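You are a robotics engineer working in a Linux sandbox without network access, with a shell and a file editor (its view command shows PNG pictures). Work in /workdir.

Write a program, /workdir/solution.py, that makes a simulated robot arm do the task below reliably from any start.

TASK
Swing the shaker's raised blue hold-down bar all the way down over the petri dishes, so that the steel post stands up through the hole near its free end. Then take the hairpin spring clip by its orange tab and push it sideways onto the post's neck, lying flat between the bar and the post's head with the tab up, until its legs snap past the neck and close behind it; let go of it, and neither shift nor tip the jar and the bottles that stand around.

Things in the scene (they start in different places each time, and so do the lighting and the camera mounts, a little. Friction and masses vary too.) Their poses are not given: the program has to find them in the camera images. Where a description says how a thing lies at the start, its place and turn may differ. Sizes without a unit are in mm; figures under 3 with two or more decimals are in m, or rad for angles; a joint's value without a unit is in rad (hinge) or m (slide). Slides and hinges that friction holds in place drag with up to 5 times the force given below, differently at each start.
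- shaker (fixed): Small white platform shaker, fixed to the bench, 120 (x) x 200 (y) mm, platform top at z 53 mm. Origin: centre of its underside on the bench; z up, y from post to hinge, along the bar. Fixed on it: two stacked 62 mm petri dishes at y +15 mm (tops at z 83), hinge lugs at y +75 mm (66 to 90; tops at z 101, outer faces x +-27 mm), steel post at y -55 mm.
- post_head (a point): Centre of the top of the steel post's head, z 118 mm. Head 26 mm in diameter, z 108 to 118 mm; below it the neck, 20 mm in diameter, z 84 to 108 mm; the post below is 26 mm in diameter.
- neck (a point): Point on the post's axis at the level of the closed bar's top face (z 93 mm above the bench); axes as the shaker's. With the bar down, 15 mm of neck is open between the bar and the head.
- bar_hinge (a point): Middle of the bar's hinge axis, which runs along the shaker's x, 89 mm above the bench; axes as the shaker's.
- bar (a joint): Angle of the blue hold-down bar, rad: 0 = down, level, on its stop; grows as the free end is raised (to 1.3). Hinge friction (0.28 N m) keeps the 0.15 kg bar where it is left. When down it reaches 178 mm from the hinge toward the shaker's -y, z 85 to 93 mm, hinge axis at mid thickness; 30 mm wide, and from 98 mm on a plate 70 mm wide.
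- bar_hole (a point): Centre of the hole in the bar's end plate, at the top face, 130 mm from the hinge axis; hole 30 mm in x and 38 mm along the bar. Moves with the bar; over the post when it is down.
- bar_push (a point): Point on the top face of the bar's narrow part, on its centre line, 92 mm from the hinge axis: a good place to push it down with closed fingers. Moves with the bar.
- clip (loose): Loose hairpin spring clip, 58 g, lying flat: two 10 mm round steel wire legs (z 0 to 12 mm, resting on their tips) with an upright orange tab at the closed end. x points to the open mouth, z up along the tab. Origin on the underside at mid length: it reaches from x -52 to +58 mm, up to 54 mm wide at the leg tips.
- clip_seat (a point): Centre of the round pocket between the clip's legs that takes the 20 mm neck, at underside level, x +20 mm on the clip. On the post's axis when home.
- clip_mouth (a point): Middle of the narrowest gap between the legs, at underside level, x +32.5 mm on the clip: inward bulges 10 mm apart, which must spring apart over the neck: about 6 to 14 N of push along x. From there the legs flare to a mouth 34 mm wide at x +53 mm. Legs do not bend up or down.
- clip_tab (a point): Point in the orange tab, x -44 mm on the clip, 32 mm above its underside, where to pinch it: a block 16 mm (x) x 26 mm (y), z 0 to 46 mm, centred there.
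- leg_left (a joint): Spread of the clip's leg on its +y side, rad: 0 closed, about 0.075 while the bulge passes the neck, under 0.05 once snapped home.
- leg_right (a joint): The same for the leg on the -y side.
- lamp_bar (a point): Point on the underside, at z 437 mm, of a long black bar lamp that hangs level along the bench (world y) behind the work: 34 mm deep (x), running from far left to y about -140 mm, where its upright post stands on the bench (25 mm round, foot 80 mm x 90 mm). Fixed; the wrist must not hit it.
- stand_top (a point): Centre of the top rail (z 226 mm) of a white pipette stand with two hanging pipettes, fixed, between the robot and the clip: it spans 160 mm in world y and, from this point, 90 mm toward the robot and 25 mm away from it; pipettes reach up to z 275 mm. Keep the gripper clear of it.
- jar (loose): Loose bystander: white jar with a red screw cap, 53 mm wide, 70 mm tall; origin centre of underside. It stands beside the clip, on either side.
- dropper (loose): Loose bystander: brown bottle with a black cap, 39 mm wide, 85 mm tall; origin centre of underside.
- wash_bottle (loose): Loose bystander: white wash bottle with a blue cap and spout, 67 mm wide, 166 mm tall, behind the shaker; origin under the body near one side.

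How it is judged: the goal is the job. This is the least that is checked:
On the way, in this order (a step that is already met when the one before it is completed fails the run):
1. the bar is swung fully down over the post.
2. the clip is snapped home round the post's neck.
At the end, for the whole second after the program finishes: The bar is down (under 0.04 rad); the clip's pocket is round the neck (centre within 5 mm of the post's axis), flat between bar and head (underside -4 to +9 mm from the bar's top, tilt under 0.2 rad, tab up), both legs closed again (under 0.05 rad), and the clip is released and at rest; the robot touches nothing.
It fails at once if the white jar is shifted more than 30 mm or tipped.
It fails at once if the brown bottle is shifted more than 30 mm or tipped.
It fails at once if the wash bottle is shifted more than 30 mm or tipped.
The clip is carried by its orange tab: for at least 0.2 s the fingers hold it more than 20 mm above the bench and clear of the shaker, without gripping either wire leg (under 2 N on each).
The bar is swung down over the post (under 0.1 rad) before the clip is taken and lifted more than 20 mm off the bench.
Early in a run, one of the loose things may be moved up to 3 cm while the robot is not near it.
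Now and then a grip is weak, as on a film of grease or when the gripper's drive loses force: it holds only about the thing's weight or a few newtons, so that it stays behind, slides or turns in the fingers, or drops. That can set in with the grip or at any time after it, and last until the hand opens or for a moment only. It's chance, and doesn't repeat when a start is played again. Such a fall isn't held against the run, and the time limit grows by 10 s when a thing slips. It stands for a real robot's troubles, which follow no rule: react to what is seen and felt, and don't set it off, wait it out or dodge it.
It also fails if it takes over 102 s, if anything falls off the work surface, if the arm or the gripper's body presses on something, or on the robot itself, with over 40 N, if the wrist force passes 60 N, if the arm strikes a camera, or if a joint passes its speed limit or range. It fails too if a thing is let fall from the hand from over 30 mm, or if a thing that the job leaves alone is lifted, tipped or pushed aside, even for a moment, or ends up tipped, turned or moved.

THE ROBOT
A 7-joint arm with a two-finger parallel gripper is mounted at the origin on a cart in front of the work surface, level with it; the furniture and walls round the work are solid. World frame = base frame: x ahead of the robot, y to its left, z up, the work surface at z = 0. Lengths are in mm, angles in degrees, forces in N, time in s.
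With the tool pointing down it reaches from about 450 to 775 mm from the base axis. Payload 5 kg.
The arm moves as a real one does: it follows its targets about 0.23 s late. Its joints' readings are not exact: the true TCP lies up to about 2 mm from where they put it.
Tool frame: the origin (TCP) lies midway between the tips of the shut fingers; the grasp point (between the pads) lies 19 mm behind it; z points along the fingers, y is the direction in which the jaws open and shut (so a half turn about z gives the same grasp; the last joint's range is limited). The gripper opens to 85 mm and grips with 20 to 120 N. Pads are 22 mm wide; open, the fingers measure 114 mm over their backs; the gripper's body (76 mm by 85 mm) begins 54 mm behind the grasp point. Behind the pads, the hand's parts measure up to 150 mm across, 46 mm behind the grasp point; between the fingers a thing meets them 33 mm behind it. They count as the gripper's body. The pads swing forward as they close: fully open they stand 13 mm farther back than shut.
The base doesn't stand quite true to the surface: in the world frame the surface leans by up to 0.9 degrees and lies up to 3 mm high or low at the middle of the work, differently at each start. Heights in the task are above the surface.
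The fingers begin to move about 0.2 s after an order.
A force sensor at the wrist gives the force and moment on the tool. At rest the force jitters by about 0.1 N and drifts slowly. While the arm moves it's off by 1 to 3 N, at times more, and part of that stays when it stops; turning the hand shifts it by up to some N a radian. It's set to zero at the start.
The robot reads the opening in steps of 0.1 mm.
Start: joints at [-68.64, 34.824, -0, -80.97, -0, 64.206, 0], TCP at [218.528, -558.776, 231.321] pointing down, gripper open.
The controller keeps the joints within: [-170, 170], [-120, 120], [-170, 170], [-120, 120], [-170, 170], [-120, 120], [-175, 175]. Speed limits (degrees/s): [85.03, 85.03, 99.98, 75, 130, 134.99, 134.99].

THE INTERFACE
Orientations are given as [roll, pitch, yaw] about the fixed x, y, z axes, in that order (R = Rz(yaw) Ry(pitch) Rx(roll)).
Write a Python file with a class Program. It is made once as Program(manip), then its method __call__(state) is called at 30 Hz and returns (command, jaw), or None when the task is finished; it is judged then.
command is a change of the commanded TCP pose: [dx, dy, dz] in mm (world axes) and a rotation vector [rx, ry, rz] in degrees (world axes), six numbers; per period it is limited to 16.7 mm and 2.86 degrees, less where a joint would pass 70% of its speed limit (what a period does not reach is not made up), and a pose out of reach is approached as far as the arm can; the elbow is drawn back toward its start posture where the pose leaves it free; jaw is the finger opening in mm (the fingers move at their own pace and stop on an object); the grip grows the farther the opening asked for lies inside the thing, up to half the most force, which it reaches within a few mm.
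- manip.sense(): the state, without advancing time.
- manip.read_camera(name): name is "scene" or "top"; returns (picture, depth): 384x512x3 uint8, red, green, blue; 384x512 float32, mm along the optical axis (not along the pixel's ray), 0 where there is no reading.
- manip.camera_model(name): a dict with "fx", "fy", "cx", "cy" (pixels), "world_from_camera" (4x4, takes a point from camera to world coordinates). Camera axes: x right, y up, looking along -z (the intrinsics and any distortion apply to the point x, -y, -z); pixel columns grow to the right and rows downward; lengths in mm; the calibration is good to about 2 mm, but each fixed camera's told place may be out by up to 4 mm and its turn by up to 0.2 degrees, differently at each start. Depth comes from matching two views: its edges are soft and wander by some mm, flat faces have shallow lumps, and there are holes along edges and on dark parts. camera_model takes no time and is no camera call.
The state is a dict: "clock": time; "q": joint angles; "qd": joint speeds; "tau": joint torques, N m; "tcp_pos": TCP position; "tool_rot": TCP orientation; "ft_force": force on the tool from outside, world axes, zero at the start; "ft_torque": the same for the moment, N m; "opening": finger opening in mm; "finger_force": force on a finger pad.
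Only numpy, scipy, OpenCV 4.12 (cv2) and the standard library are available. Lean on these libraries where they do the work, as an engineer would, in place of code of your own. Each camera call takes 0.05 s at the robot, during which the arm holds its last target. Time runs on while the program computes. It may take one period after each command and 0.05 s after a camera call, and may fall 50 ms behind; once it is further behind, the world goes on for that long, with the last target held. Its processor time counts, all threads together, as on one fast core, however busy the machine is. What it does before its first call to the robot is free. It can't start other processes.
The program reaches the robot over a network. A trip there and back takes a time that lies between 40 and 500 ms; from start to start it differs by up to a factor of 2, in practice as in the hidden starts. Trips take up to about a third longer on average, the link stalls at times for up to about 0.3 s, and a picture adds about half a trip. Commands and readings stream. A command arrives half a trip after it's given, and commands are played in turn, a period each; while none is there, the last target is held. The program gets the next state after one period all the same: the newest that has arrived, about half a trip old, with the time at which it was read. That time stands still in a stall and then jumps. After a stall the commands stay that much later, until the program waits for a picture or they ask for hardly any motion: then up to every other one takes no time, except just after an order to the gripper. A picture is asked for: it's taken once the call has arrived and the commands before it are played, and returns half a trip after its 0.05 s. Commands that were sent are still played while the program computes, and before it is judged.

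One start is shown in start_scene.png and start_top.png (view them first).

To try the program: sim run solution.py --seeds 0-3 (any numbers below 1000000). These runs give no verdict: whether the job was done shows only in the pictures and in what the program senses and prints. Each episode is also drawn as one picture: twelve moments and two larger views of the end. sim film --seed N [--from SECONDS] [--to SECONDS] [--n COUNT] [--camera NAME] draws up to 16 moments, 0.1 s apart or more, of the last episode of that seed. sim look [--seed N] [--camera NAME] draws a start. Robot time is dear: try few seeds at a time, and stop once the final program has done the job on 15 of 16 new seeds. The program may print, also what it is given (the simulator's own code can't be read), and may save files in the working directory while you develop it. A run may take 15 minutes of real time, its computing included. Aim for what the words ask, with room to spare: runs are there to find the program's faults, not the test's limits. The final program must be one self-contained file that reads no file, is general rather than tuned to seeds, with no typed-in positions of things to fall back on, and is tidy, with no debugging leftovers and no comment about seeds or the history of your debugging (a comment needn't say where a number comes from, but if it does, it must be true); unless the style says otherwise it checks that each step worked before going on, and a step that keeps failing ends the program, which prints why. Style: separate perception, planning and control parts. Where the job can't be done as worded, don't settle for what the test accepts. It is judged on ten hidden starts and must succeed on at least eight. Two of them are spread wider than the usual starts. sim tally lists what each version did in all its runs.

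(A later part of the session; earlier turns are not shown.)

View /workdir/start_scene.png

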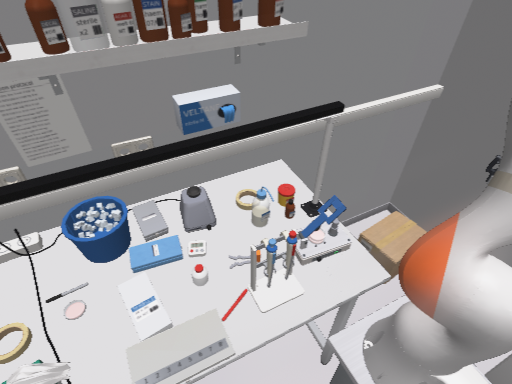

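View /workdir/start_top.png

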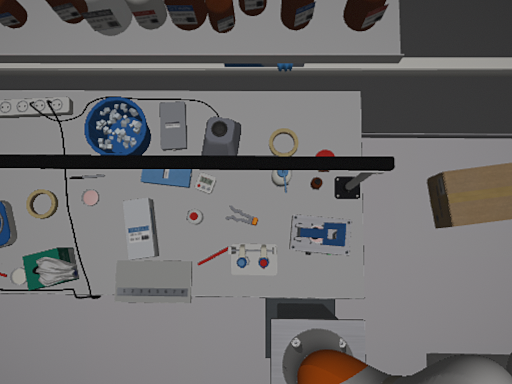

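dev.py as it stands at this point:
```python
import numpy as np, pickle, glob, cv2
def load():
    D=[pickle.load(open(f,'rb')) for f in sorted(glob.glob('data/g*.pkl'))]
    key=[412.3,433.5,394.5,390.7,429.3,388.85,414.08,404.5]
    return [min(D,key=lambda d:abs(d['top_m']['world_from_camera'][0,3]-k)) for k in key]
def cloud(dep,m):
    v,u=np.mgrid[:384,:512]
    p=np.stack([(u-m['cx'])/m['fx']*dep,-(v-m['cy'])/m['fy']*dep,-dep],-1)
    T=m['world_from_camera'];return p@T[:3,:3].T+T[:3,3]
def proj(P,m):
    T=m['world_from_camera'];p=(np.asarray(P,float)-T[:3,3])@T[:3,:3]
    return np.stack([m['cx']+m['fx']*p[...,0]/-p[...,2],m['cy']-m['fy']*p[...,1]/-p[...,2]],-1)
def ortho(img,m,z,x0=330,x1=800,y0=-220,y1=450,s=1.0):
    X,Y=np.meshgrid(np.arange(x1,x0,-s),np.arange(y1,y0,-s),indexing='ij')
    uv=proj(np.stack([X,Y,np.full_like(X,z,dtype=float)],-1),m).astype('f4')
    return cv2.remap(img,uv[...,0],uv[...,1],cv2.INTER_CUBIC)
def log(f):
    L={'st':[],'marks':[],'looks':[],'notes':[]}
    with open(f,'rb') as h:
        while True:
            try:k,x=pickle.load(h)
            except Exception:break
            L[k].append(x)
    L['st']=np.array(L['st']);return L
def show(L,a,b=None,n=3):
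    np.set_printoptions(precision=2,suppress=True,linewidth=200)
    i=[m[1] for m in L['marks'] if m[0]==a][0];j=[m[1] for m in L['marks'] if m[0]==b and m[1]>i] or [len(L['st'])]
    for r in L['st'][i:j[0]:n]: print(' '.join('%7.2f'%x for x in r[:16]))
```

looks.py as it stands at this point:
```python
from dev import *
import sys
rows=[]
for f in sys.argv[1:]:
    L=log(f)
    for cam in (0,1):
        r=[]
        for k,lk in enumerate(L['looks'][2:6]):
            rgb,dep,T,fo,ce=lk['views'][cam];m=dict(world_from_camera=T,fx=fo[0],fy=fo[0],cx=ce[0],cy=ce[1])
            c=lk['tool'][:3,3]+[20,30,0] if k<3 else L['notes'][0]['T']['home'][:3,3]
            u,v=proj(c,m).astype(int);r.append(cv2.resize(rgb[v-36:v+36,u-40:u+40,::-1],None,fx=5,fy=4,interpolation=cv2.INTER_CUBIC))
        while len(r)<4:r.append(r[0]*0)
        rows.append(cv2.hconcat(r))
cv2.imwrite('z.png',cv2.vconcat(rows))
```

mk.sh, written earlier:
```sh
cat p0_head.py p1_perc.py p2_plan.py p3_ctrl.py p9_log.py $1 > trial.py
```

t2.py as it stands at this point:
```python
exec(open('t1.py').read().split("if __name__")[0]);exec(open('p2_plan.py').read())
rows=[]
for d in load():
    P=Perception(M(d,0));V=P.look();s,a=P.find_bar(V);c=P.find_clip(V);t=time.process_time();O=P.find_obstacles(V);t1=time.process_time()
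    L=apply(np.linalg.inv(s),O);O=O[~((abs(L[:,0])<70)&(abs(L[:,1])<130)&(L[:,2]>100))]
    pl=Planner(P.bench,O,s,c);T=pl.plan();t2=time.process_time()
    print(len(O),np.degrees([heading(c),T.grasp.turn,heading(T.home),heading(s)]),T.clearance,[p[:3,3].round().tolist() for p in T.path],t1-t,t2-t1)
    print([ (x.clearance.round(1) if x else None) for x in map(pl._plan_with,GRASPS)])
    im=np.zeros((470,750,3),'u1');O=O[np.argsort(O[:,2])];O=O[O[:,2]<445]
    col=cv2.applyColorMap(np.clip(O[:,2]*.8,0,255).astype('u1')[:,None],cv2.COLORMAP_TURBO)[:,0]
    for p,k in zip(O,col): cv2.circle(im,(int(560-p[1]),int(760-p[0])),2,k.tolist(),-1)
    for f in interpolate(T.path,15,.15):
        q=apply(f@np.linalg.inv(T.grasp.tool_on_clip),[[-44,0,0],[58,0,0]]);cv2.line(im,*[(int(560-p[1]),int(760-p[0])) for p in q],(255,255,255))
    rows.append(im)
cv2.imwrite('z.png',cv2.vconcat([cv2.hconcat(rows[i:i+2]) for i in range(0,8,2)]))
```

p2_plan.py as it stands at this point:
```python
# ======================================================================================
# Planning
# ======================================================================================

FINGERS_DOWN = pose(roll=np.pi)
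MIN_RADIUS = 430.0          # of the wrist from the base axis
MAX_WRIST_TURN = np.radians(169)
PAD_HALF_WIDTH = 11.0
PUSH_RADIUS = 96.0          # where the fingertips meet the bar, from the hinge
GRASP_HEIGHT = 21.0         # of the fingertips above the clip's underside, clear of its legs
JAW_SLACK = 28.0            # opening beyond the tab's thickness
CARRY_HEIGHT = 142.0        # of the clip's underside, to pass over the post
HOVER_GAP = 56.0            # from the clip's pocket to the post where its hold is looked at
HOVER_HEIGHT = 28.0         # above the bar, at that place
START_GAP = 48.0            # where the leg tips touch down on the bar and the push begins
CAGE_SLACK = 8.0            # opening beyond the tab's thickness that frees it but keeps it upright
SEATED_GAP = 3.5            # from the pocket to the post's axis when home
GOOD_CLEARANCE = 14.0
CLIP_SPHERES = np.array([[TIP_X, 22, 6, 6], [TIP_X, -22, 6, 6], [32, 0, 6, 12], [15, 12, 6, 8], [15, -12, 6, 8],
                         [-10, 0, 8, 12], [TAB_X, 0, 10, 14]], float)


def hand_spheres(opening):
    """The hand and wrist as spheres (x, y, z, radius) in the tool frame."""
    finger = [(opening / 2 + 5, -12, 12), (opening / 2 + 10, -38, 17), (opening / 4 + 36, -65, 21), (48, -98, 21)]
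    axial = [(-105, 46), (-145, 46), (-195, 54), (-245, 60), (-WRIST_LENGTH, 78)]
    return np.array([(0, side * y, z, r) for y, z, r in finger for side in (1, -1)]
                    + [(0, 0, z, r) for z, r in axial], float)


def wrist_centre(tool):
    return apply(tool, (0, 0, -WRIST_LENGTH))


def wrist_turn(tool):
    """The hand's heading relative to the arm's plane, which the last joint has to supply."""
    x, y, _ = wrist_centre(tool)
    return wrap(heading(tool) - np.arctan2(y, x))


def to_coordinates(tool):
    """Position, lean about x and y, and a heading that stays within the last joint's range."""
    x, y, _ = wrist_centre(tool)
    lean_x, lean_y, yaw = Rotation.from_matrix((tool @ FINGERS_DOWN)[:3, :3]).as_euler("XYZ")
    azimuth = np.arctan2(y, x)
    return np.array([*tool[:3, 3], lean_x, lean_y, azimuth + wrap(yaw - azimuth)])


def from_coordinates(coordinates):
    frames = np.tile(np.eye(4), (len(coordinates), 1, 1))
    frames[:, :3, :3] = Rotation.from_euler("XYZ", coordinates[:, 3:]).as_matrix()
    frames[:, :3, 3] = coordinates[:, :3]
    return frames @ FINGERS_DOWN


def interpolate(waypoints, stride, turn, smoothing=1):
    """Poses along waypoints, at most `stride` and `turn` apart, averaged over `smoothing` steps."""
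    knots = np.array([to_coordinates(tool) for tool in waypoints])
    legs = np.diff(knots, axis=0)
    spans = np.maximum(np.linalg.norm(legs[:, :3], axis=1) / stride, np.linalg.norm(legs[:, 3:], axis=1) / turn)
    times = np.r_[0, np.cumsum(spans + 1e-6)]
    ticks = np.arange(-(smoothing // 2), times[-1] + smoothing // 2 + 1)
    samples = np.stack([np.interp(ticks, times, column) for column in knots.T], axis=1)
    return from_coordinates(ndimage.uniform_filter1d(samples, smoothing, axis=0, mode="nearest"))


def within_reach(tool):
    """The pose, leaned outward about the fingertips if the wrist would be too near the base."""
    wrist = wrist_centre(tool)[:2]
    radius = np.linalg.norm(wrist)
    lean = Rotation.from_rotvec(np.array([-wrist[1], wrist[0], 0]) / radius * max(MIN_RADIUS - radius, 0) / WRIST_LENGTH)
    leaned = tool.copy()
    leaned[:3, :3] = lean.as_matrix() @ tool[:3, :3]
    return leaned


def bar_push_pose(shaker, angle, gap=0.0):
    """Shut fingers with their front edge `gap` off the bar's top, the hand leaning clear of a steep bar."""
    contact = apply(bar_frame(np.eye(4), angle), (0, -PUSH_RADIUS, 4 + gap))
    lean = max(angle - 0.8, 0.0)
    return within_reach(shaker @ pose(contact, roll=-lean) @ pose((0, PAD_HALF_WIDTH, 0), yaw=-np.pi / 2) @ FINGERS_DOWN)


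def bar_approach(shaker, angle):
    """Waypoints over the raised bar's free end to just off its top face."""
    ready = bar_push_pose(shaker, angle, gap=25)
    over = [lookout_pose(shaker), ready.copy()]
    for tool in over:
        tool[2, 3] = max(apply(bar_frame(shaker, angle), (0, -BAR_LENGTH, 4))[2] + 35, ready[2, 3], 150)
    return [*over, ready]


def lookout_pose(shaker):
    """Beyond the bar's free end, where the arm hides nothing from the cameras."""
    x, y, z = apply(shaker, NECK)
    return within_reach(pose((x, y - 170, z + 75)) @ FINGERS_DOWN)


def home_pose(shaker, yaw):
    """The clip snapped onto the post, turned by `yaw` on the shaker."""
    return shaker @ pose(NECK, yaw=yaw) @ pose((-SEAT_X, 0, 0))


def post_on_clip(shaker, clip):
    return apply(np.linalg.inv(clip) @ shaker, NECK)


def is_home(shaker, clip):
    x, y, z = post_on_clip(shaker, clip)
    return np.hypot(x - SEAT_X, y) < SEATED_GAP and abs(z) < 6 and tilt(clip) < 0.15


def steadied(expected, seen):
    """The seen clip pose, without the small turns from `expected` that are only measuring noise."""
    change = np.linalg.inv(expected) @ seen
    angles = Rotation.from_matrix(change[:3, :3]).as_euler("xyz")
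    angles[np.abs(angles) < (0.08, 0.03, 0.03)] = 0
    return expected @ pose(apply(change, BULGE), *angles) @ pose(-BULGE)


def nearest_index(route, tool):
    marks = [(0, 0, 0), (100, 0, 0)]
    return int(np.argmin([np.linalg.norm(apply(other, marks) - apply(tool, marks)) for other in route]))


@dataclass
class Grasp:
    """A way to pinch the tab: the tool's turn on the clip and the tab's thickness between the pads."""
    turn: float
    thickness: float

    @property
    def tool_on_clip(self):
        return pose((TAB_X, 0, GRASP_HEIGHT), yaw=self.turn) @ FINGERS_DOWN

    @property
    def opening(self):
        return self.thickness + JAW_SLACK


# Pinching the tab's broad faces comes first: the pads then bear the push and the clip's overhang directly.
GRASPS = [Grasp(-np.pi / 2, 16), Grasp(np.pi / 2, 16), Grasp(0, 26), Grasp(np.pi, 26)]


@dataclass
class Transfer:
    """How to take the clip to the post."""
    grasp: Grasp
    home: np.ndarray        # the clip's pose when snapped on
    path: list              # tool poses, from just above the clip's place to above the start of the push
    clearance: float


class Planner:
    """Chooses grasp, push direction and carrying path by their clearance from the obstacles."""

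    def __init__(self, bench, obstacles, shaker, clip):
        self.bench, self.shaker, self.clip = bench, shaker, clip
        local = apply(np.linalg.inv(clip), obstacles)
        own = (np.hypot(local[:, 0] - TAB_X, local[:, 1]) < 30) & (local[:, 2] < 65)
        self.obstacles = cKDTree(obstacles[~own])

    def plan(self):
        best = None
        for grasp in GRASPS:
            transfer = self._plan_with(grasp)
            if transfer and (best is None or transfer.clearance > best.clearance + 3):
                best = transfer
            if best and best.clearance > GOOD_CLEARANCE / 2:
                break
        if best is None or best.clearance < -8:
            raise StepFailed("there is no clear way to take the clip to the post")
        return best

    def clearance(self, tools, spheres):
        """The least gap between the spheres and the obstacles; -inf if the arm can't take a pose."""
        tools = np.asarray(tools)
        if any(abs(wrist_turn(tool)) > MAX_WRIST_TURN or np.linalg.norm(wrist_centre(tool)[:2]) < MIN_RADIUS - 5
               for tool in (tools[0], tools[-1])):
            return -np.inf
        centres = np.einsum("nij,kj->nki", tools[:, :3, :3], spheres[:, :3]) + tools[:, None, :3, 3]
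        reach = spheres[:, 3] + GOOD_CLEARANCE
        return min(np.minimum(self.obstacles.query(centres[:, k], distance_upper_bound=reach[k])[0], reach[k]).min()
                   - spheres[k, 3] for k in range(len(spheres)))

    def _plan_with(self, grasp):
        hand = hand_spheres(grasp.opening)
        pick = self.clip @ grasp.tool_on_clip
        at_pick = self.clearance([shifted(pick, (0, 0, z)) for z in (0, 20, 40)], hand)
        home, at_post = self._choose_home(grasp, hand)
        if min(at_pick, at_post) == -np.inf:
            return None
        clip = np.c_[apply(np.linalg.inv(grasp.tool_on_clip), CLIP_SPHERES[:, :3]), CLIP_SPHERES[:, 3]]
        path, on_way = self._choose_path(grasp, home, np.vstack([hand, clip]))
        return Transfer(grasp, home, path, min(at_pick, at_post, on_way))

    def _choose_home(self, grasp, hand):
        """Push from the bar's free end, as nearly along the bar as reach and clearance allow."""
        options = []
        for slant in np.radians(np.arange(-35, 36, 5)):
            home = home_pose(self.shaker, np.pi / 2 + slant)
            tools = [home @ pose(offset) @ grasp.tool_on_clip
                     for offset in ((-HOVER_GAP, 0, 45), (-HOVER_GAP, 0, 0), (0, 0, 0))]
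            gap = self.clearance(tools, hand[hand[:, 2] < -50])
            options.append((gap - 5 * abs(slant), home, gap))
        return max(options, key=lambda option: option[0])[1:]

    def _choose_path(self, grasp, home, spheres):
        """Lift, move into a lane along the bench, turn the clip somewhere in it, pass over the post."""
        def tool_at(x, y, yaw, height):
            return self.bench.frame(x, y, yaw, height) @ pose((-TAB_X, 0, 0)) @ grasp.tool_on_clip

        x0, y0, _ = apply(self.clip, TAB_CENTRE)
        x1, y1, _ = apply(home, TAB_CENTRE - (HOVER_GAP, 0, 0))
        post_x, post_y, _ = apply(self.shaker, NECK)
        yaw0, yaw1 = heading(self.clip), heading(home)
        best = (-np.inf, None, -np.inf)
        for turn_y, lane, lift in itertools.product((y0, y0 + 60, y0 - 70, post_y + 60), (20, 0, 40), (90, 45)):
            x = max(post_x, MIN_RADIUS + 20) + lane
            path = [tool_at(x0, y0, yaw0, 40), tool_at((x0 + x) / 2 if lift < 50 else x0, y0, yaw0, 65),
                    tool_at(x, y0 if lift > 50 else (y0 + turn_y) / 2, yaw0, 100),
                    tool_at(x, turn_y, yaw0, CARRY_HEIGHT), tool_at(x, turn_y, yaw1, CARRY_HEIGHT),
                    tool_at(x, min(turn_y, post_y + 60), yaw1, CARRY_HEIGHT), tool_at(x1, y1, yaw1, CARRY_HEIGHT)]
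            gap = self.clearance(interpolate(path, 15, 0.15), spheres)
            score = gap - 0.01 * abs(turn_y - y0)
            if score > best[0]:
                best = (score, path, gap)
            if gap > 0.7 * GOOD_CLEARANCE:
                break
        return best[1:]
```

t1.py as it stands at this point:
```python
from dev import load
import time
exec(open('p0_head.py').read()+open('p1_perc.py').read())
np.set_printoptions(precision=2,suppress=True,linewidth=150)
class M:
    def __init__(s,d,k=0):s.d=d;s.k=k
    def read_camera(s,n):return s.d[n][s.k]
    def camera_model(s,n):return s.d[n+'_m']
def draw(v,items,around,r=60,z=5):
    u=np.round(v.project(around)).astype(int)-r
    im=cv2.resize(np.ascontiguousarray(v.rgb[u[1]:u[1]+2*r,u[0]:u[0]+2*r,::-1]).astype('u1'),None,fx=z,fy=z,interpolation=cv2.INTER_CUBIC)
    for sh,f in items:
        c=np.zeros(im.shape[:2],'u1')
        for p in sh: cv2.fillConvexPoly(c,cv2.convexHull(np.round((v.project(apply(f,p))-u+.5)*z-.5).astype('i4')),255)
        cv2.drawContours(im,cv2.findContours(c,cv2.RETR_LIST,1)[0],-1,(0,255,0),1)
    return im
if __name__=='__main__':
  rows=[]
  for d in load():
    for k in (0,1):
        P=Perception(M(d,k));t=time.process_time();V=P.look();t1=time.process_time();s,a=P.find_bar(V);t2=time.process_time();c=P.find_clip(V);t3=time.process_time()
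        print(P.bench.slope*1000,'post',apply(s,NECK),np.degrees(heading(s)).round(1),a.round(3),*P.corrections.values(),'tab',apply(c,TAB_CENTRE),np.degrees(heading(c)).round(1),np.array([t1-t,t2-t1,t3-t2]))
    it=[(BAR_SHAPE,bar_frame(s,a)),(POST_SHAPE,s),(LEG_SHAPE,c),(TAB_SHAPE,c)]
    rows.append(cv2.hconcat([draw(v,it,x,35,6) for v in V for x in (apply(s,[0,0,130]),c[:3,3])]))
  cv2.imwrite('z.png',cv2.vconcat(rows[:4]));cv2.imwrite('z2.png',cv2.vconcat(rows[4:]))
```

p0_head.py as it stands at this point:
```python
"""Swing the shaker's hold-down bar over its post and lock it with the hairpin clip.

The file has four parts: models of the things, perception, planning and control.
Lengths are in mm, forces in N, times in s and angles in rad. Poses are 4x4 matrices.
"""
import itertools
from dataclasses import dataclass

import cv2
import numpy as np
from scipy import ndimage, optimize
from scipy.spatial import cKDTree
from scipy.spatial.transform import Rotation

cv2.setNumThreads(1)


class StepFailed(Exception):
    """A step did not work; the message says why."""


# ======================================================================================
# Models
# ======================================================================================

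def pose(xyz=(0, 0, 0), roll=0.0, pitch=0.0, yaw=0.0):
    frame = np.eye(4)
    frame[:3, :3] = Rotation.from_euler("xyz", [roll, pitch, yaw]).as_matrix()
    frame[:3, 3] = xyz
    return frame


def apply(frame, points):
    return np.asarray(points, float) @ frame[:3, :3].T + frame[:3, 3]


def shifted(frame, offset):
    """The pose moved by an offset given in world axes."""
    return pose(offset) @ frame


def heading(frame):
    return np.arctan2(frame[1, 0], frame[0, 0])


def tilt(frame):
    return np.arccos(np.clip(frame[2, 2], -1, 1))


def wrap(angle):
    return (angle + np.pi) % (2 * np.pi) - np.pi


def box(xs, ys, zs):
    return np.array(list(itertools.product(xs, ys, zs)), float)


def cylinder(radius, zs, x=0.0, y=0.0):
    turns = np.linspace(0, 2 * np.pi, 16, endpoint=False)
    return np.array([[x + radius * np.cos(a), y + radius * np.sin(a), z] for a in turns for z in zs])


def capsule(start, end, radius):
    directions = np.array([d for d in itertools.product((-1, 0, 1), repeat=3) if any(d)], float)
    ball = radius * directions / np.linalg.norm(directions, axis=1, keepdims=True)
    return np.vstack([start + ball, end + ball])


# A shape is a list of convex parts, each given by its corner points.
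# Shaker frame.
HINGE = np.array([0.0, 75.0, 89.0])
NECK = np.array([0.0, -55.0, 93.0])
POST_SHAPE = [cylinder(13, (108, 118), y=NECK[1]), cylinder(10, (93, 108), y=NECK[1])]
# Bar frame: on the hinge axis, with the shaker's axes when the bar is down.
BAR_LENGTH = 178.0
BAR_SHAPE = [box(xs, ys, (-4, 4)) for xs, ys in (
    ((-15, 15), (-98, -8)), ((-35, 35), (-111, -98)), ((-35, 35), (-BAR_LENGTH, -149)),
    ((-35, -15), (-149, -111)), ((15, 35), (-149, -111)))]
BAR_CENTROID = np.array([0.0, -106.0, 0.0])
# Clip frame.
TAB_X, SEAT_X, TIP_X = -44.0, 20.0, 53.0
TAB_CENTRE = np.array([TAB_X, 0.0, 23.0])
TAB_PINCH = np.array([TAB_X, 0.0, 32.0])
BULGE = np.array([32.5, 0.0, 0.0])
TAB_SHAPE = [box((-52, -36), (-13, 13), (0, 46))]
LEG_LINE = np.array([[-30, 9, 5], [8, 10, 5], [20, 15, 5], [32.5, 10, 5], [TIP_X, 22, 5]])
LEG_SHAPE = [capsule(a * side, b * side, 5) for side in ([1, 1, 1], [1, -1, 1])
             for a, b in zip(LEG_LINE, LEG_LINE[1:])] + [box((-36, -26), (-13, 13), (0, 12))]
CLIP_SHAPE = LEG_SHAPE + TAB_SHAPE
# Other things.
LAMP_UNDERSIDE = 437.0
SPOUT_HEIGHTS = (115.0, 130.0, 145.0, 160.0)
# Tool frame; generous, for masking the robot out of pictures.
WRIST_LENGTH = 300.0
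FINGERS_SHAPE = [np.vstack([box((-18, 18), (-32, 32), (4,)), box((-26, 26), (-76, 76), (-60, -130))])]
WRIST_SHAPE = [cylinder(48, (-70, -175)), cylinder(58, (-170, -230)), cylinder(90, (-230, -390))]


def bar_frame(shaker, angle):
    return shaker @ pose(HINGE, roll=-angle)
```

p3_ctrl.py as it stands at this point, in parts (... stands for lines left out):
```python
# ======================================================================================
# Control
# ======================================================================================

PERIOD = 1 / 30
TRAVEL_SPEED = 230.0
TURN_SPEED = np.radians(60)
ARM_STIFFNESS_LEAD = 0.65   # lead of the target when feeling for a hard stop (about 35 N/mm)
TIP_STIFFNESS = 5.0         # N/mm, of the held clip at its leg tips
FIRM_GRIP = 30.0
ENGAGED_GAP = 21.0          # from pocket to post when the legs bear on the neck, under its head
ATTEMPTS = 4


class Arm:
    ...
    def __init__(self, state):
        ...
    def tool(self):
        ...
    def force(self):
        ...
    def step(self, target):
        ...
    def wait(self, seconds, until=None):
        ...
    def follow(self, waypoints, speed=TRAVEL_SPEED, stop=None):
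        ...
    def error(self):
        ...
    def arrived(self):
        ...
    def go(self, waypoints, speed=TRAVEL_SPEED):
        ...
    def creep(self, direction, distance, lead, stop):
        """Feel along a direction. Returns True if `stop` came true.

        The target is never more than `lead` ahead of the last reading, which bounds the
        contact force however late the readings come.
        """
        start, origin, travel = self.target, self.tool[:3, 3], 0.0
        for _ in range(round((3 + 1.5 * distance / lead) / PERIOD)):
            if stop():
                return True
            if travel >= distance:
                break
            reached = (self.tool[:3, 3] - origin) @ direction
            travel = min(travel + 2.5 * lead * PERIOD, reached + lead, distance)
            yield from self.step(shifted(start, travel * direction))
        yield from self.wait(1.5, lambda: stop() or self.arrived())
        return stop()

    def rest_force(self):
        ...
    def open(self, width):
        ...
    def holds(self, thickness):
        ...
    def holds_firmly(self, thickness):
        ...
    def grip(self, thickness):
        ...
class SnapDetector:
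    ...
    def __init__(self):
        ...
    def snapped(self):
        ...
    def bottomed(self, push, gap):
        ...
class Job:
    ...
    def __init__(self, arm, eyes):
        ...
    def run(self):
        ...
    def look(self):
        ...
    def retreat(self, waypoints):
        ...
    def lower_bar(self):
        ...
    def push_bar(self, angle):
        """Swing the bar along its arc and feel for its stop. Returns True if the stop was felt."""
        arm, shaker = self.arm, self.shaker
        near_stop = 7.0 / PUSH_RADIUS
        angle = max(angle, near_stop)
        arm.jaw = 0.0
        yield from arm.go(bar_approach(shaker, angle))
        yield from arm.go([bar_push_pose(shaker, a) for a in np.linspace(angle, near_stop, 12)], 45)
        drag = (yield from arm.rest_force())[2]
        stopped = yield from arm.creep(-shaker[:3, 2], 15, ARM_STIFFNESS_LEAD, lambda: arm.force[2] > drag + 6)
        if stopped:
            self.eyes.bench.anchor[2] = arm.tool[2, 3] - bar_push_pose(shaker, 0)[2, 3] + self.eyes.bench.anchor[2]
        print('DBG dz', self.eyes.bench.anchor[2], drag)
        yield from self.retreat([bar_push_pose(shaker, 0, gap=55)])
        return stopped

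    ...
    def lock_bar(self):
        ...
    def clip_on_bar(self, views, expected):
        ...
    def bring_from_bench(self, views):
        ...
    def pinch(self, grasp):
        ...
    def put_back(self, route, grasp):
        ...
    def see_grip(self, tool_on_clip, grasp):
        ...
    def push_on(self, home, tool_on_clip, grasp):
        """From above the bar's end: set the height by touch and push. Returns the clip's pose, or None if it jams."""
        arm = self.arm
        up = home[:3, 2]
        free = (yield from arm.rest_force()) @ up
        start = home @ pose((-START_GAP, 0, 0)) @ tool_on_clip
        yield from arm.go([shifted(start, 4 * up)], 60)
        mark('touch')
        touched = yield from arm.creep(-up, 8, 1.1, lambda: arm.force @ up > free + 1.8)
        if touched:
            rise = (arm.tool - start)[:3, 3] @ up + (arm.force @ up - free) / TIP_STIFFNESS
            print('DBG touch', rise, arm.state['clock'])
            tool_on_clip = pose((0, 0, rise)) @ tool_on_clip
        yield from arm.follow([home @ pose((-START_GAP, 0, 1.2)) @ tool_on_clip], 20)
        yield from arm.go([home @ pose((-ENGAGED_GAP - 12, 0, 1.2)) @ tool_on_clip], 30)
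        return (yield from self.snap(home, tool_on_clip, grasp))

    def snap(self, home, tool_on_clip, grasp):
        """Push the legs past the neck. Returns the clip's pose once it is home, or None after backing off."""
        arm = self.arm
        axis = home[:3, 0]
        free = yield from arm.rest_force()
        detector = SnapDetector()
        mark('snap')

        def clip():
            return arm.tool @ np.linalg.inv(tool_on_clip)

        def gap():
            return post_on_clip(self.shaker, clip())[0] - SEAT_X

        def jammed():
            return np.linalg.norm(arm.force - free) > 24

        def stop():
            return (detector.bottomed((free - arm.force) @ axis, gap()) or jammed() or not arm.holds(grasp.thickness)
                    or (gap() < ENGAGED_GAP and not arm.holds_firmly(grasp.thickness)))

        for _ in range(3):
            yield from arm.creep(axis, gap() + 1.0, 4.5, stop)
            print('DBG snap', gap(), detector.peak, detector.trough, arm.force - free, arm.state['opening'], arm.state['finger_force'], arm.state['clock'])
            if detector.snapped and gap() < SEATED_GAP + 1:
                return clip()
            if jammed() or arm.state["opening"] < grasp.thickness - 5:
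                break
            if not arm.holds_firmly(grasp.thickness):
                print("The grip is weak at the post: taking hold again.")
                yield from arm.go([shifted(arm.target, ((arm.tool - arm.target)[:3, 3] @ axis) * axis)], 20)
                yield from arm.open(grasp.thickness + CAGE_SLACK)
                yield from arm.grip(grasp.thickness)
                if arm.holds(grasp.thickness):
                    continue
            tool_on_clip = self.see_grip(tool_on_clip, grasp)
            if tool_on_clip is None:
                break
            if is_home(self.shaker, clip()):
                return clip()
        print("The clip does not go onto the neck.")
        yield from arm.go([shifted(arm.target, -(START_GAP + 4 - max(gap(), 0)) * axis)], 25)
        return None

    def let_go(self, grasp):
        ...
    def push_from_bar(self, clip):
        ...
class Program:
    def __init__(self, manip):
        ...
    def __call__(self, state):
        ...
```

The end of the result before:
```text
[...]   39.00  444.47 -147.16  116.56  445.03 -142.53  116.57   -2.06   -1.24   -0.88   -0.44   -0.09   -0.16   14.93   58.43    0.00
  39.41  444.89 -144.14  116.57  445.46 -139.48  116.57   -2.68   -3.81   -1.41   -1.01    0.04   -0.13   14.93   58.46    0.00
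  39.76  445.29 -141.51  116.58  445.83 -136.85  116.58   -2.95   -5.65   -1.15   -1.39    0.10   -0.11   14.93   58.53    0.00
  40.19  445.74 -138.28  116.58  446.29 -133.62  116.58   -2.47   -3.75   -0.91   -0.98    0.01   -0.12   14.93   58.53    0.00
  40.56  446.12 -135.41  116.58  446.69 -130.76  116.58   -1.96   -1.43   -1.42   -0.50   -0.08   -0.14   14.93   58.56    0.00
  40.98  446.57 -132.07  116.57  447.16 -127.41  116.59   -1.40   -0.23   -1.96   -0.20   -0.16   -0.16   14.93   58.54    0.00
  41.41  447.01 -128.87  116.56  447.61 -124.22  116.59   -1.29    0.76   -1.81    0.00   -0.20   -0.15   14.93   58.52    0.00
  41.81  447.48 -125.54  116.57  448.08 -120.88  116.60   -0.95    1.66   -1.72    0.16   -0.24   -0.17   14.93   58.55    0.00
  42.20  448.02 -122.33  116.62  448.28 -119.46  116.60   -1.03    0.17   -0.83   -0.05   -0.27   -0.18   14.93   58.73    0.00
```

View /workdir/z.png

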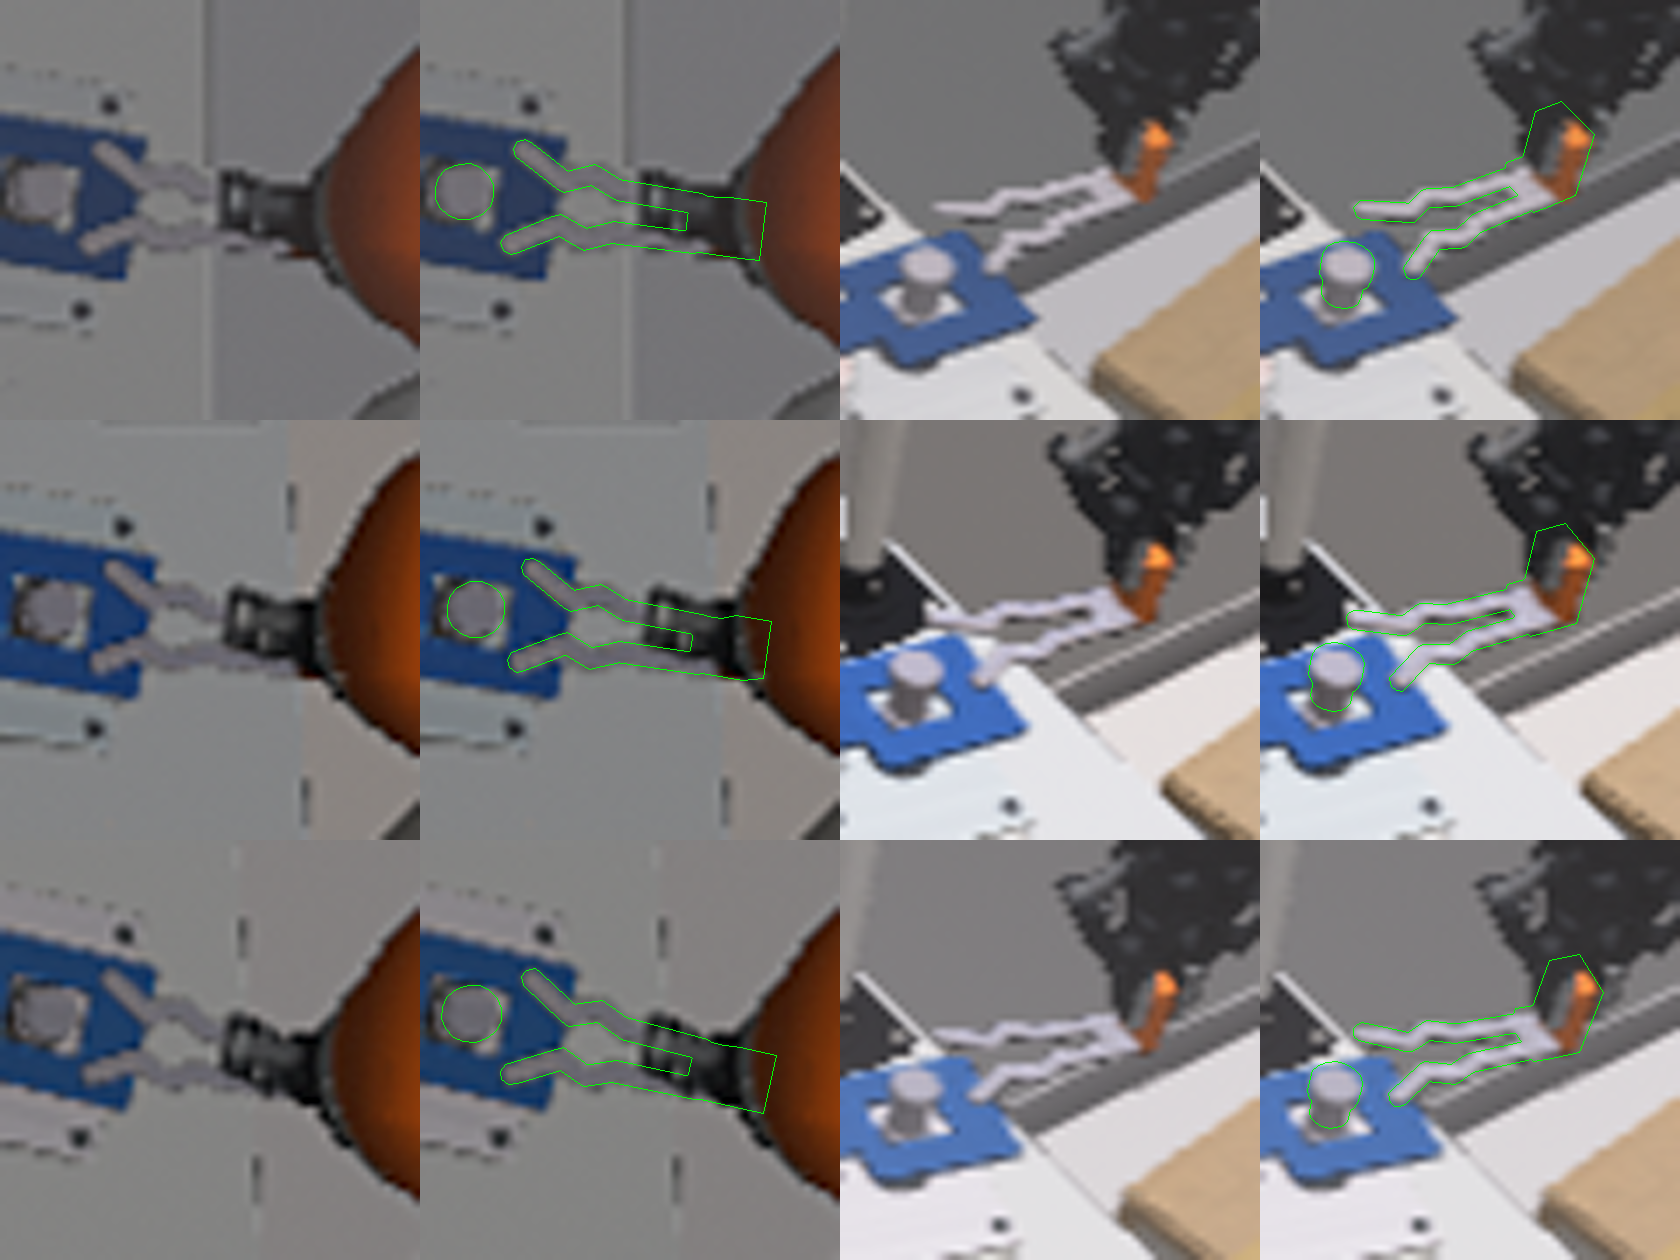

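```bash
cd /workdir; python3 - <<'E'
s=open('p2_plan.py').read()
s=s.replace("GRASP_HEIGHT = 21.0","GRASP_HEIGHT = 18.5")
s=s.replace("(0.08, 0.03, 0.03)] = 0\n    return expected @ pose(apply(change, BULGE), *angles) @ pose(-BULGE)","(0.12, 0.1, 0.035)] = 0\n    return expected @ pose(apply(change, LEG_MIDDLE), *angles) @ pose(-LEG_MIDDLE)")
a=s.index("        best = (-np.inf, None, -np.inf)");b=s.index("            gap = self.clearance(interpolate(path")
s=s[:a]+'''        last_y = post_y + 60
        turns = [(y0, last_y), (y0, y0), (y0 + 60, y0 + 60), (y0 - 70, y0 - 70), (last_y, last_y)]
        best = (-np.inf, None, -np.inf)
        for (turn_from, turn_to), lane, back in itertools.product(turns, (20, 0, 40), (0, 0.5)):
            x = max(post_x, MIN_RADIUS + 20) + lane
            path = [tool_at(x0, y0, yaw0, 40), tool_at(x0 + back * (x - x0), y0, yaw0, 65),
                    tool_at(x, y0 + back * (turn_from - y0), yaw0, 100), tool_at(x, turn_from, yaw0, CARRY_HEIGHT),
                    tool_at(x, turn_to, yaw1, CARRY_HEIGHT), tool_at(x, min(turn_to, last_y), yaw1, CARRY_HEIGHT),
                    tool_at(x1, y1, yaw1, CARRY_HEIGHT)]
'''+s[b:]
s=s.replace('''            score = gap - 0.01 * abs(turn_y - y0)
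            if score > best[0]:
                best = (score, path, gap)
''','''            if gap > best[1]:
                best = (path, gap)
''').replace("best = (-np.inf, None, -np.inf)","best = (None, -np.inf)").replace("        return best[1:]","        return best")
open('p2_plan.py','w').write(s)
s=open('p0_head.py').read()
s=s.replace("BULGE = np.array([32.5, 0.0, 0.0])","LEG_MIDDLE = np.array([12.0, 0.0, 0.0])")
open('p0_head.py','w').write(s)
s=open('p3_ctrl.py').read()
s=s.replace("BULGE","LEG_MIDDLE").replace("TURN_SPEED = np.radians(60)","TURN_SPEED = np.radians(65)")
s=s.replace("start, origin, travel = self.target, self.tool[:3, 3], 0.0","start, travel = self.target, 0.0")
s=s.replace("reached = (self.tool[:3, 3] - origin) @ direction\n            travel = min(travel + 2.5 * lead * PERIOD, reached + lead, distance)","reached = (self.tool - start)[:3, 3] @ direction\n            travel = np.clip(reached + lead, travel, min(travel + 2.5 * lead * PERIOD, distance))")
s=s.replace("ARM_STIFFNESS_LEAD = 0.65   # lead of the target when feeling for a hard stop (about 35 N/mm)","ARM_STIFFNESS = 55.0        # N/mm, of the arm about its target")
s=s.replace("        stopped = yield from arm.creep(-shaker[:3, 2], 15, ARM_STIFFNESS_LEAD, lambda","        lead = 0.65 + max(drag, 0) / ARM_STIFFNESS\n        stopped = yield from arm.creep(-shaker[:3, 2], 15, lead, lambda")
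a=s.index("        yield from arm.go([shifted(start, 4 * up)], 60)");b=s.index("    def snap(")
s=s[:a]+'''
        def touching():
            return arm.force @ up > free @ up + 1.8

        yield from arm.follow([shifted(start, 3.5 * up)], 80)
        mark('touch')
        yield from arm.creep(-up, 10, 1.2, lambda: touching() or not arm.holds_firmly(grasp.thickness))
        if touching():
            rise = (arm.tool - start)[:3, 3] @ up + (arm.force - free) @ up / TIP_STIFFNESS
            print('DBG touch', rise, arm.state['clock'])
            tool_on_clip = pose((0, 0, rise)) @ tool_on_clip
        yield from arm.follow([home @ pose((-gap, 0, 1.2)) @ tool_on_clip for gap in (START_GAP, ENGAGED_GAP + 10)], 30)
        return (yield from self.snap(home, tool_on_clip, grasp, free))

'''+s[b:]
s=s.replace("free = (yield from arm.rest_force()) @ up","free = yield from arm.rest_force()")
s=s.replace("def snap(self, home, tool_on_clip, grasp):","def snap(self, home, tool_on_clip, grasp, free):").replace("        free = yield from arm.rest_force()\n        detector","        detector")
s=s.replace("""        def gap():
            return post_on_clip(self.shaker, clip())[0] - SEAT_X
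""","""        def gap(tool=None):
            tool = arm.tool if tool is None else tool
            return post_on_clip(self.shaker, tool @ np.linalg.inv(tool_on_clip))[0] - SEAT_X
""").replace("arm.creep(axis, gap() + 1.0, 4.5, stop)","arm.creep(axis, gap(arm.target) + 1.0, 5.0, stop)").replace("max(gap(), 0)) * axis","gap(arm.target)) * axis")
open('p3_ctrl.py','w').write(s)
E
sh mk.sh; sim run trial.py --seeds 7-14 | grep -v drawn
```

```text
seed 7: ran (44.53 s, 0.47 s of it while the program computed)
  peaks (forces smoothed over 0.04 s; joint_speed as a share of its limit): {'wrist_N': 34.58, 'joint_speed': 0.59}
  printed:
    /workdir/data/r_1799222074_4045.pkl
    DBG dz 0.9121025091129837 9.77769274032763
    DBG bar True -0.1140172842116615 17.3917
    DBG clip support 0.9649149 0.6886746
    DBG plan [504.8  375.6    3.09] [ 58.2  -90.    78.62 -11.38] 14.0
    DBG held [-0.83 -0.27 -1.11] [-3.36  2.26 -0.12] 0.82178015 28.9583
    DBG touch -1.0388316768456751 34.1167
    DBG snap 0.5768275075481668 5.3198163842321335 -2.307117356020784 [ 0.49 -0.14  0.15] 15.048 58.57562005519867 39.4417
    DBG final [18.99  0.1   1.69] 0.055667286272740125 0.7676993 42.05
    Done: the bar is down and the clip is home.
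seed 8: stopped at 37.90 s: the force at the wrist passed 60 N (37.9 s, 0.35 s of it while the program computed)
  peaks (forces smoothed over 0.04 s; joint_speed as a share of its limit): {'wrist_N': 60.0, 'joint_speed': 0.7}
  printed:
    /workdir/data/r_1799222075_3969.pkl
    DBG dz -0.1586971102721293 7.7658694767435135
    DBG bar True -0.0007376222332026077 23.0083
    DBG clip support 0.8534574 0.6952617
    DBG plan [510.24 348.92  -0.45] [-31.04 -90.    92.51   2.51] 14.0
    The grip failed on the way.
       EVENT grip lost 32.3333 29.722613990306854 15.504 [472.75 371.73  18.33]
seed 9: ran (48.53 s, 0.51 s of it while the program computed)
  peaks (forces smoothed over 0.04 s; joint_speed as a share of its limit): {'wrist_N': 30.59, 'joint_speed': 0.63}
  printed:
    /workdir/data/r_1799222075_3999.pkl
    DBG dz 0.0819962330174775 10.24252802744433
    DBG bar True -0.031696893532613 19.225
    DBG clip support 0.9237272 0.6421205
    DBG plan [497.98 425.36  -0.67] [-29.93 -90.    91.61   1.61] 14.0
    DBG held [ 1.2  -4.49 -1.24] [-1.79  1.52  0.51] 0.7939698 32.4333
    DBG touch -1.020274013259742 37.9667
    DBG snap 0.7973068265531538 5.850101562995315 -1.991209005065317 [ 1.61 -0.61 -0.63] 15.048 58.60389769077301 43.5333
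    DBG final [19.01  0.62  1.65] 0.032589353169502414 0.7746159 46.0667
    Done: the bar is down and the clip is home.
seed 10: ran (49.53 s, 0.62 s of it while the program computed)
  peaks (forces smoothed over 0.04 s; joint_speed as a share of its limit): {'wrist_N': 20.24, 'joint_speed': 0.59}
  printed:
    /workdir/data/r_1799222075_4184.pkl
    DBG dz 2.532741698097226 1.7967266963298842
    DBG bar True -0.0378479821616243 18.1083
    DBG clip support 0.9730162 0.680573
    DBG plan [466.83 350.27   4.42] [ 16.28 -90.    76.29 -13.71] 7.166335228317358
    DBG held [ 1.11 -1.72 -2.32] [-5.81  0.23  1.15] 0.76173836 31.3417
    DBG touch -1.3931827135330623 37.8417
    DBG snap 1.0663022832772313 5.832929555175473 -1.8019670565060437 [ 2.01 -2.28  0.13] 15.048 58.6664754152298 43.75
    DBG final [20.    0.43  2.16] 0.011000545016518388 0.7733383 46.55
    Done: the bar is down and the clip is home.
seed 11: ran (45.87 s, 0.64 s of it while the program computed)
  peaks (forces smoothed over 0.04 s; joint_speed as a share of its limit): {'wrist_N': 35.54, 'joint_speed': 0.6}
  printed:
    /workdir/data/r_1799222136_3827.pkl
    DBG dz -3.246531122045056 10.762046762483958
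    DBG bar True -0.04255931168187723 19.95
    DBG clip support 0.75279117 0.6259848
    DBG plan [459.1  357.38  -4.24] [ 84.92 -90.    83.63 -16.37] 14.0
    DBG held [-0.62  0.5   1.66] [ 0.92  2.53 -0.93] 0.7538444 31.75
    DBG touch 1.6725709484844273 35.5917
    DBG snap -0.17490534093519727 5.2854984719076885 -2.409124256363625 [-1.56  0.01  0.11] 14.934000000000001 58.62237095832825 40.9333
    DBG final [19.43  0.42  0.95] 0.038599890742661395 0.77101004 43.4667
    Done: the bar is down and the clip is home.
seed 12: ran (43.68 s, 0.97 s of it while the program computed)
  peaks (forces smoothed over 0.04 s; joint_speed as a share of its limit): {'wrist_N': 34.07, 'joint_speed': 0.61}
  printed:
    /workdir/data/r_1799222145_3803.pkl
    DBG dz 0.8932773472329245 9.666153723448003
    DBG bar True -0.068623747380472 17.9167
    DBG clip support 0.8613267 0.7094759
    DBG plan [469.66 305.57  -0.41] [ 61.95 -90.    83.33 -11.67] 1.2867620745279282
    DBG held [2.13 0.64 2.57] [-1.61  3.68  0.1 ] 0.7844889 29.3
    DBG touch 2.771673127152447 32.8583
    DBG snap -0.44664397733562566 5.651726952314396 -1.8004377936038183 [-1.35 -0.39  0.16] 15.048 58.6018967628479 38.5667
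    DBG final [17.62 -0.67 -2.56] 0.0483773995095526 0.70856965 41.1333
    Done: the bar is down and the clip is home.
seed 13: ran (40.93 s, 0.57 s of it while the program computed)
  peaks (forces smoothed over 0.04 s; joint_speed as a share of its limit): {'wrist_N': 29.59, 'joint_speed': 0.58}
  printed:
    /workdir/data/r_1799222153_4281.pkl
    DBG dz 0.7561103608964146 7.712113585764718
    DBG bar True -0.06290954506411532 16.1333
    DBG clip support 0.8675494 0.7082491
    DBG plan [521.89 207.37   0.88] [ 39.   -90.    78.69 -11.31] 1.8331821196532303
    DBG held [ 0.88 -1.73 -1.28] [-3.59  1.56 -0.08] 0.78813547 26.65
    DBG touch -1.0751761831879432 31.3667
    DBG snap 0.35129996483172476 5.375835770097358 -2.091147944931951 [ 1.04 -0.2  -0.17] 15.048 58.601054549217224 36.1667
    DBG final [19.47  0.63  1.92] 0.03763040359744669 0.7508914 38.6417
    Done: the bar is down and the clip is home.
seed 14: ran (51.99 s, 0.65 s of it while the program computed)
  peaks (forces smoothed over 0.04 s; joint_speed as a share of its limit): {'wrist_N': 32.09, 'joint_speed': 0.63}
  printed:
    /workdir/data/r_1799222155_3790.pkl
    DBG dz -0.25206597919284945 10.550901534369466
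    DBG bar True -0.05021291734842426 21.0083
    DBG clip support 0.9622796 0.60500854
    DBG plan [517.85 419.    -1.5 ] [  7.69 -90.    93.52   3.52] 14.0
    DBG held [ 2.31 -4.3  -1.01] [-4.64  0.53  0.47] 0.7053613 34.325
    DBG touch -1.0276627554442168 40.6
    DBG snap 2.3606924644862133 5.328201504384659 -2.37807279649478 [ 1.37  0.45 -0.07] 15.048 58.615044951438904 46.4333
    DBG final [19.95  0.72  1.91] 0.06064106720906695 0.76869196 49.1
    Done: the bar is down and the clip is home.
8 run
```

```bash
cd /workdir; python3 -c "
from dev import *
L=log('data/r_1799222075_3969.pkl');i=L['marks'][0][1]
for r in L['st'][i-40::4]: print(' '.join('%7.2f'%x for x in r))"; sim film --seed 8 --from 31.5 --to 37.9 --n 12 --camera scene; python3 looks.py data/r_1799222145_3803.pkl 2>&1 | tail -1
```

```text
  30.67  472.67  371.64   23.71  472.65  371.65   18.22   -0.98    2.54   -0.31    0.00   -0.01    0.05   44.00    0.00   44.00  179.78   -0.30 -121.04
  30.79  472.64  371.63   20.48  472.65  371.65   18.22   -1.25    2.51   -0.33    0.02   -0.01    0.05   44.00    0.00   44.00  179.78   -0.30 -121.04
  30.93  472.64  371.64   18.98  472.65  371.65   18.22   -1.03    2.55   -0.16    0.01   -0.01    0.05   44.00    0.00   44.00  179.78   -0.30 -121.04
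  31.06  472.64  371.65   18.50  472.65  371.65   18.22   -1.21    2.62   -0.31    0.01   -0.00    0.05   44.00    0.00    0.00  179.78   -0.29 -121.04
  31.20  472.65  371.65   18.31  472.65  371.65   18.22   -1.28    2.59   -0.28    0.01   -0.01    0.05   44.00    0.00    0.00  179.78   -0.29 -121.04
  31.32  472.65  371.65   18.26  472.65  371.65   18.22   -1.34    2.46   -0.18    0.00    0.00    0.05   44.00    0.00    0.00  179.78   -0.29 -121.04
  31.47  472.65  371.65   18.23  472.65  371.65   18.22   -1.32    2.51   -0.23    0.00   -0.00    0.05   44.00    0.00    0.00  179.78   -0.29 -121.04
  31.55  472.65  371.65   18.23  472.65  371.65   18.22   -1.24    2.45   -0.14    0.00   -0.01    0.05   44.00    0.00    0.00  179.78   -0.29 -121.04
  31.74  472.65  371.65   18.22  472.65  371.65   18.22   -1.28    2.57   -0.26    0.01   -0.00    0.05   29.53    0.00    0.00  179.78   -0.29 -121.04
  31.85  472.70  371.69   18.32  472.65  371.65   18.22    0.93    4.26    3.77    0.11   -0.23    0.05   15.05   58.60    0.00  179.78   -0.28 -121.04
  31.99  472.78  371.75   18.36  472.65  371.65   18.22   -1.12    2.67    3.30    0.03   -0.10    0.05   15.05   58.86    0.00  179.78   -0.27 -121.04
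  32.13  472.77  371.75   18.35  472.68  371.66   26.74   -1.12    2.70    3.19    0.02   -0.09    0.05   15.05   58.85    0.00  179.78   -0.27 -121.04
  32.26  472.77  371.74   18.35  472.74  371.68   48.89   -1.10    2.61    0.91   -0.05   -0.06    0.03   15.05   58.40    0.00  179.78   -0.27 -121.04
  32.37  472.70  371.68   18.27  472.84  371.70   64.26   -1.20    2.44   -0.26    0.00   -0.06    0.06   15.85   10.95    0.00  179.78   -0.28 -121.04
  32.54  472.67  371.66   18.23  472.78  371.69   57.33   -1.24    2.45   -0.14   -0.01   -0.07    0.05   15.96    5.01    0.00  179.78   -0.29 -121.04
  32.65  472.60  371.61   18.91  472.69  371.67   48.44   -1.58    2.60   -1.25    0.01   -0.00    0.05   15.96    4.84    0.00  179.77   -0.30 -121.04
  32.81  472.56  371.59   27.43  472.65  371.65   44.22   -1.34    1.59   -2.16    0.02    0.01    0.05   14.71   64.58    0.00  179.76   -0.32 -121.04
  32.89  472.68  371.68   37.63  472.65  371.65   44.22   -1.19    1.76   -0.24    0.01    0.01    0.05   14.71   64.59    0.00  179.76   -0.32 -121.04
  33.02  473.06  371.92   52.74  472.65  371.65   44.22   -1.07    2.68    1.42    0.01    0.01    0.05   14.71   64.59    0.00  179.78   -0.27 -121.04
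  33.19  472.95  371.82   55.75  472.65  371.65   44.22   -0.98    2.98    0.24    0.01    0.01    0.05   14.71   64.59    0.00  179.78   -0.27 -121.04
  33.33  472.75  371.70   50.60  472.65  371.65   44.22   -1.65    2.83   -0.96    0.02    0.00    0.06   14.71   64.59    0.00  179.78   -0.29 -121.04
  33.45  472.65  371.64   47.09  472.65  371.65   44.22   -1.50    2.67   -1.07    0.02    0.01    0.05   14.71   64.59    0.00  179.77   -0.30 -121.04
  33.59  472.63  371.63   45.19  472.65  371.65   44.22   -1.29    2.69   -0.73    0.02    0.01    0.05   14.71   64.59    0.00  179.77   -0.30 -121.04
  33.72  472.63  371.63   44.57  472.65  371.65   44.22   -1.42    2.45   -0.66    0.01    0.01    0.04   14.71   64.59   15.00  179.77   -0.30 -121.04
  33.84  472.63  371.64   44.34  472.65  371.65   44.22   -1.28    2.47   -0.56    0.01    0.01    0.05   14.71   64.59   15.00  179.77   -0.29 -121.04
  33.98  472.63  371.64   44.25  472.65  371.65   44.11   -1.19    2.30   -0.39    0.02    0.01    0.05   14.71   64.59   15.00  179.77   -0.29 -121.04
  34.13  472.63  371.64   44.21  472.65  371.65   42.55   -1.23    2.30   -0.46    0.02    0.01    0.04   14.71   64.59   15.00  179.77   -0.29 -121.04
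  34.27  472.63  371.64   44.21  472.65  371.65   39.22   -1.33    2.28   -0.42    0.02    0.01    0.05   14.71   64.59   15.00  179.77   -0.29 -121.04
  34.38  472.63  371.64   44.20  472.65  371.65   35.22   -1.30    2.27   -0.36    0.02    0.01    0.05   14.71   64.59   15.00  179.77   -0.29 -121.04
  34.52  472.63  371.64   44.20  472.65  371.65   31.22   -1.33    2.35   -0.55    0.02    0.01    0.04   15.16   43.18   15.00  179.77   -0.29 -121.04
  34.67  472.64  371.65   43.93  472.65  371.65   27.22   -1.20    2.43   -0.63    0.02    0.01    0.04   15.16   43.17   15.00  179.78   -0.29 -121.04
  34.79  472.65  371.66   42.78  472.65  371.65   23.33   -1.36    2.87   -0.30    0.02    0.01    0.05   15.16   43.17   15.00  179.78   -0.29 -121.04
  34.94  472.65  371.65   39.84  472.65  371.65   20.89   -1.11    2.49   -0.73    0.02    0.01    0.04   15.16   43.17   15.00  179.78   -0.29 -121.04
  35.04  472.65  371.65   37.26  472.65  371.65   20.22   -1.29    2.71   -0.46    0.02    0.01    0.05   15.16   43.17   15.00  179.78   -0.29 -121.04
  35.21  472.64  371.65   32.52  472.65  371.65   20.22   -1.38    2.79   -0.52    0.01    0.02    0.05   15.16   43.17   15.00  179.78   -0.29 -121.04
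  35.32  472.65  371.65   29.32  472.65  371.65   20.22   -1.41    2.53   -0.29    0.02    0.01    0.05   15.16   43.17   15.00  179.78   -0.29 -121.04
  35.46  472.63  371.64   25.33  472.65  371.65   20.22   -1.65    2.57   -0.50    0.02    0.00    0.06   15.16   43.17   15.00  179.77   -0.29 -121.04
  35.58  472.62  371.63   22.67  472.65  371.65   20.22   -1.13    2.53   -0.82    0.01    0.01    0.05   15.16   43.17   15.00  179.77   -0.30 -121.04
  35.73  472.74  371.74   21.84  472.65  371.65   20.22  -10.51   -4.60   41.26   -1.60    1.99    0.06   15.16   48.39   15.00  179.77   -0.30 -121.04
  35.87  472.83  371.81   21.77  472.65  371.65   20.22  -12.91   -6.65   52.72   -2.06    2.54    0.06   15.16   49.78   15.00  179.77   -0.30 -121.04
  36.00  472.94  371.88   21.74  472.65  371.65   20.22  -12.77   -6.78   55.66   -2.07    2.53    0.06   15.16   50.16   15.00  179.78   -0.28 -121.04
  36.12  472.94  371.88   21.73  472.65  371.65   20.22  -13.19   -7.03   57.09   -2.14    2.61    0.05   15.16   50.31   15.00  179.78   -0.28 -121.04
  36.25  472.94  371.89   21.72  472.65  371.65   20.22  -13.31   -7.10   57.55   -2.16    2.64    0.06   15.16   50.37   15.00  179.78   -0.28 -121.04
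  36.38  472.95  371.89   21.72  472.65  371.65   20.22  -13.37   -7.17   57.69   -2.17    2.66    0.06   15.16   50.39   15.00  179.78   -0.28 -121.04
  36.52  472.94  371.89   21.72  472.65  371.65   20.22  -13.46   -7.11   57.79   -2.18    2.66    0.06   15.16   50.39   15.00  179.78   -0.28 -121.04
  36.64  472.94  371.88   21.72  472.65  371.65   20.22  -13.38   -7.14   57.81   -2.18    2.67    0.06   15.16   50.39   15.00  179.78   -0.28 -121.04
  36.80  472.94  371.88   21.72  472.65  371.65   20.22  -13.40   -7.12   57.93   -2.17    2.68    0.06   15.16   50.40   15.00  179.78   -0.28 -121.04
  36.90  472.94  371.88   21.72  472.65  371.65   20.22  -13.43   -7.20   57.78   -2.18    2.68    0.06   15.16   50.40   15.00  179.78   -0.28 -121.04
  37.06  472.94  371.88   21.72  472.65  371.65   20.22  -13.42   -7.21   57.92   -2.18    2.68    0.05   15.16   50.40   15.00  179.78   -0.28 -121.04
  37.18  472.94  371.88   21.72  472.65  371.65   20.22  -13.40   -7.10   57.98   -2.19    2.68    0.06   15.16   50.40   15.00  179.78   -0.28 -121.04
  37.33  472.93  371.88   21.72  472.65  371.65   20.22  -13.59   -7.28   57.76   -2.19    2.70    0.06   15.16   50.41   15.00  179.78   -0.28 -121.04
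  37.47  472.93  371.88   21.72  472.65  371.65   20.22  -13.51   -7.31   57.90   -2.20    2.69    0.05   15.16   50.41   15.00  179.78   -0.28 -121.04
  37.53  472.93  371.88   21.72  472.93  371.88   21.72  -13.56   -7.20   57.85   -2.19    2.70    0.06   15.16   50.41   15.00  179.78   -0.28 -121.04
  37.73  472.93  371.87   21.72  472.82  371.78   21.11  -13.54   -7.34   57.88   -2.20    2.70    0.06   15.16   50.41   15.00  179.78   -0.29 -121.04
picture: /workdir/pics/part_0_8.png
```

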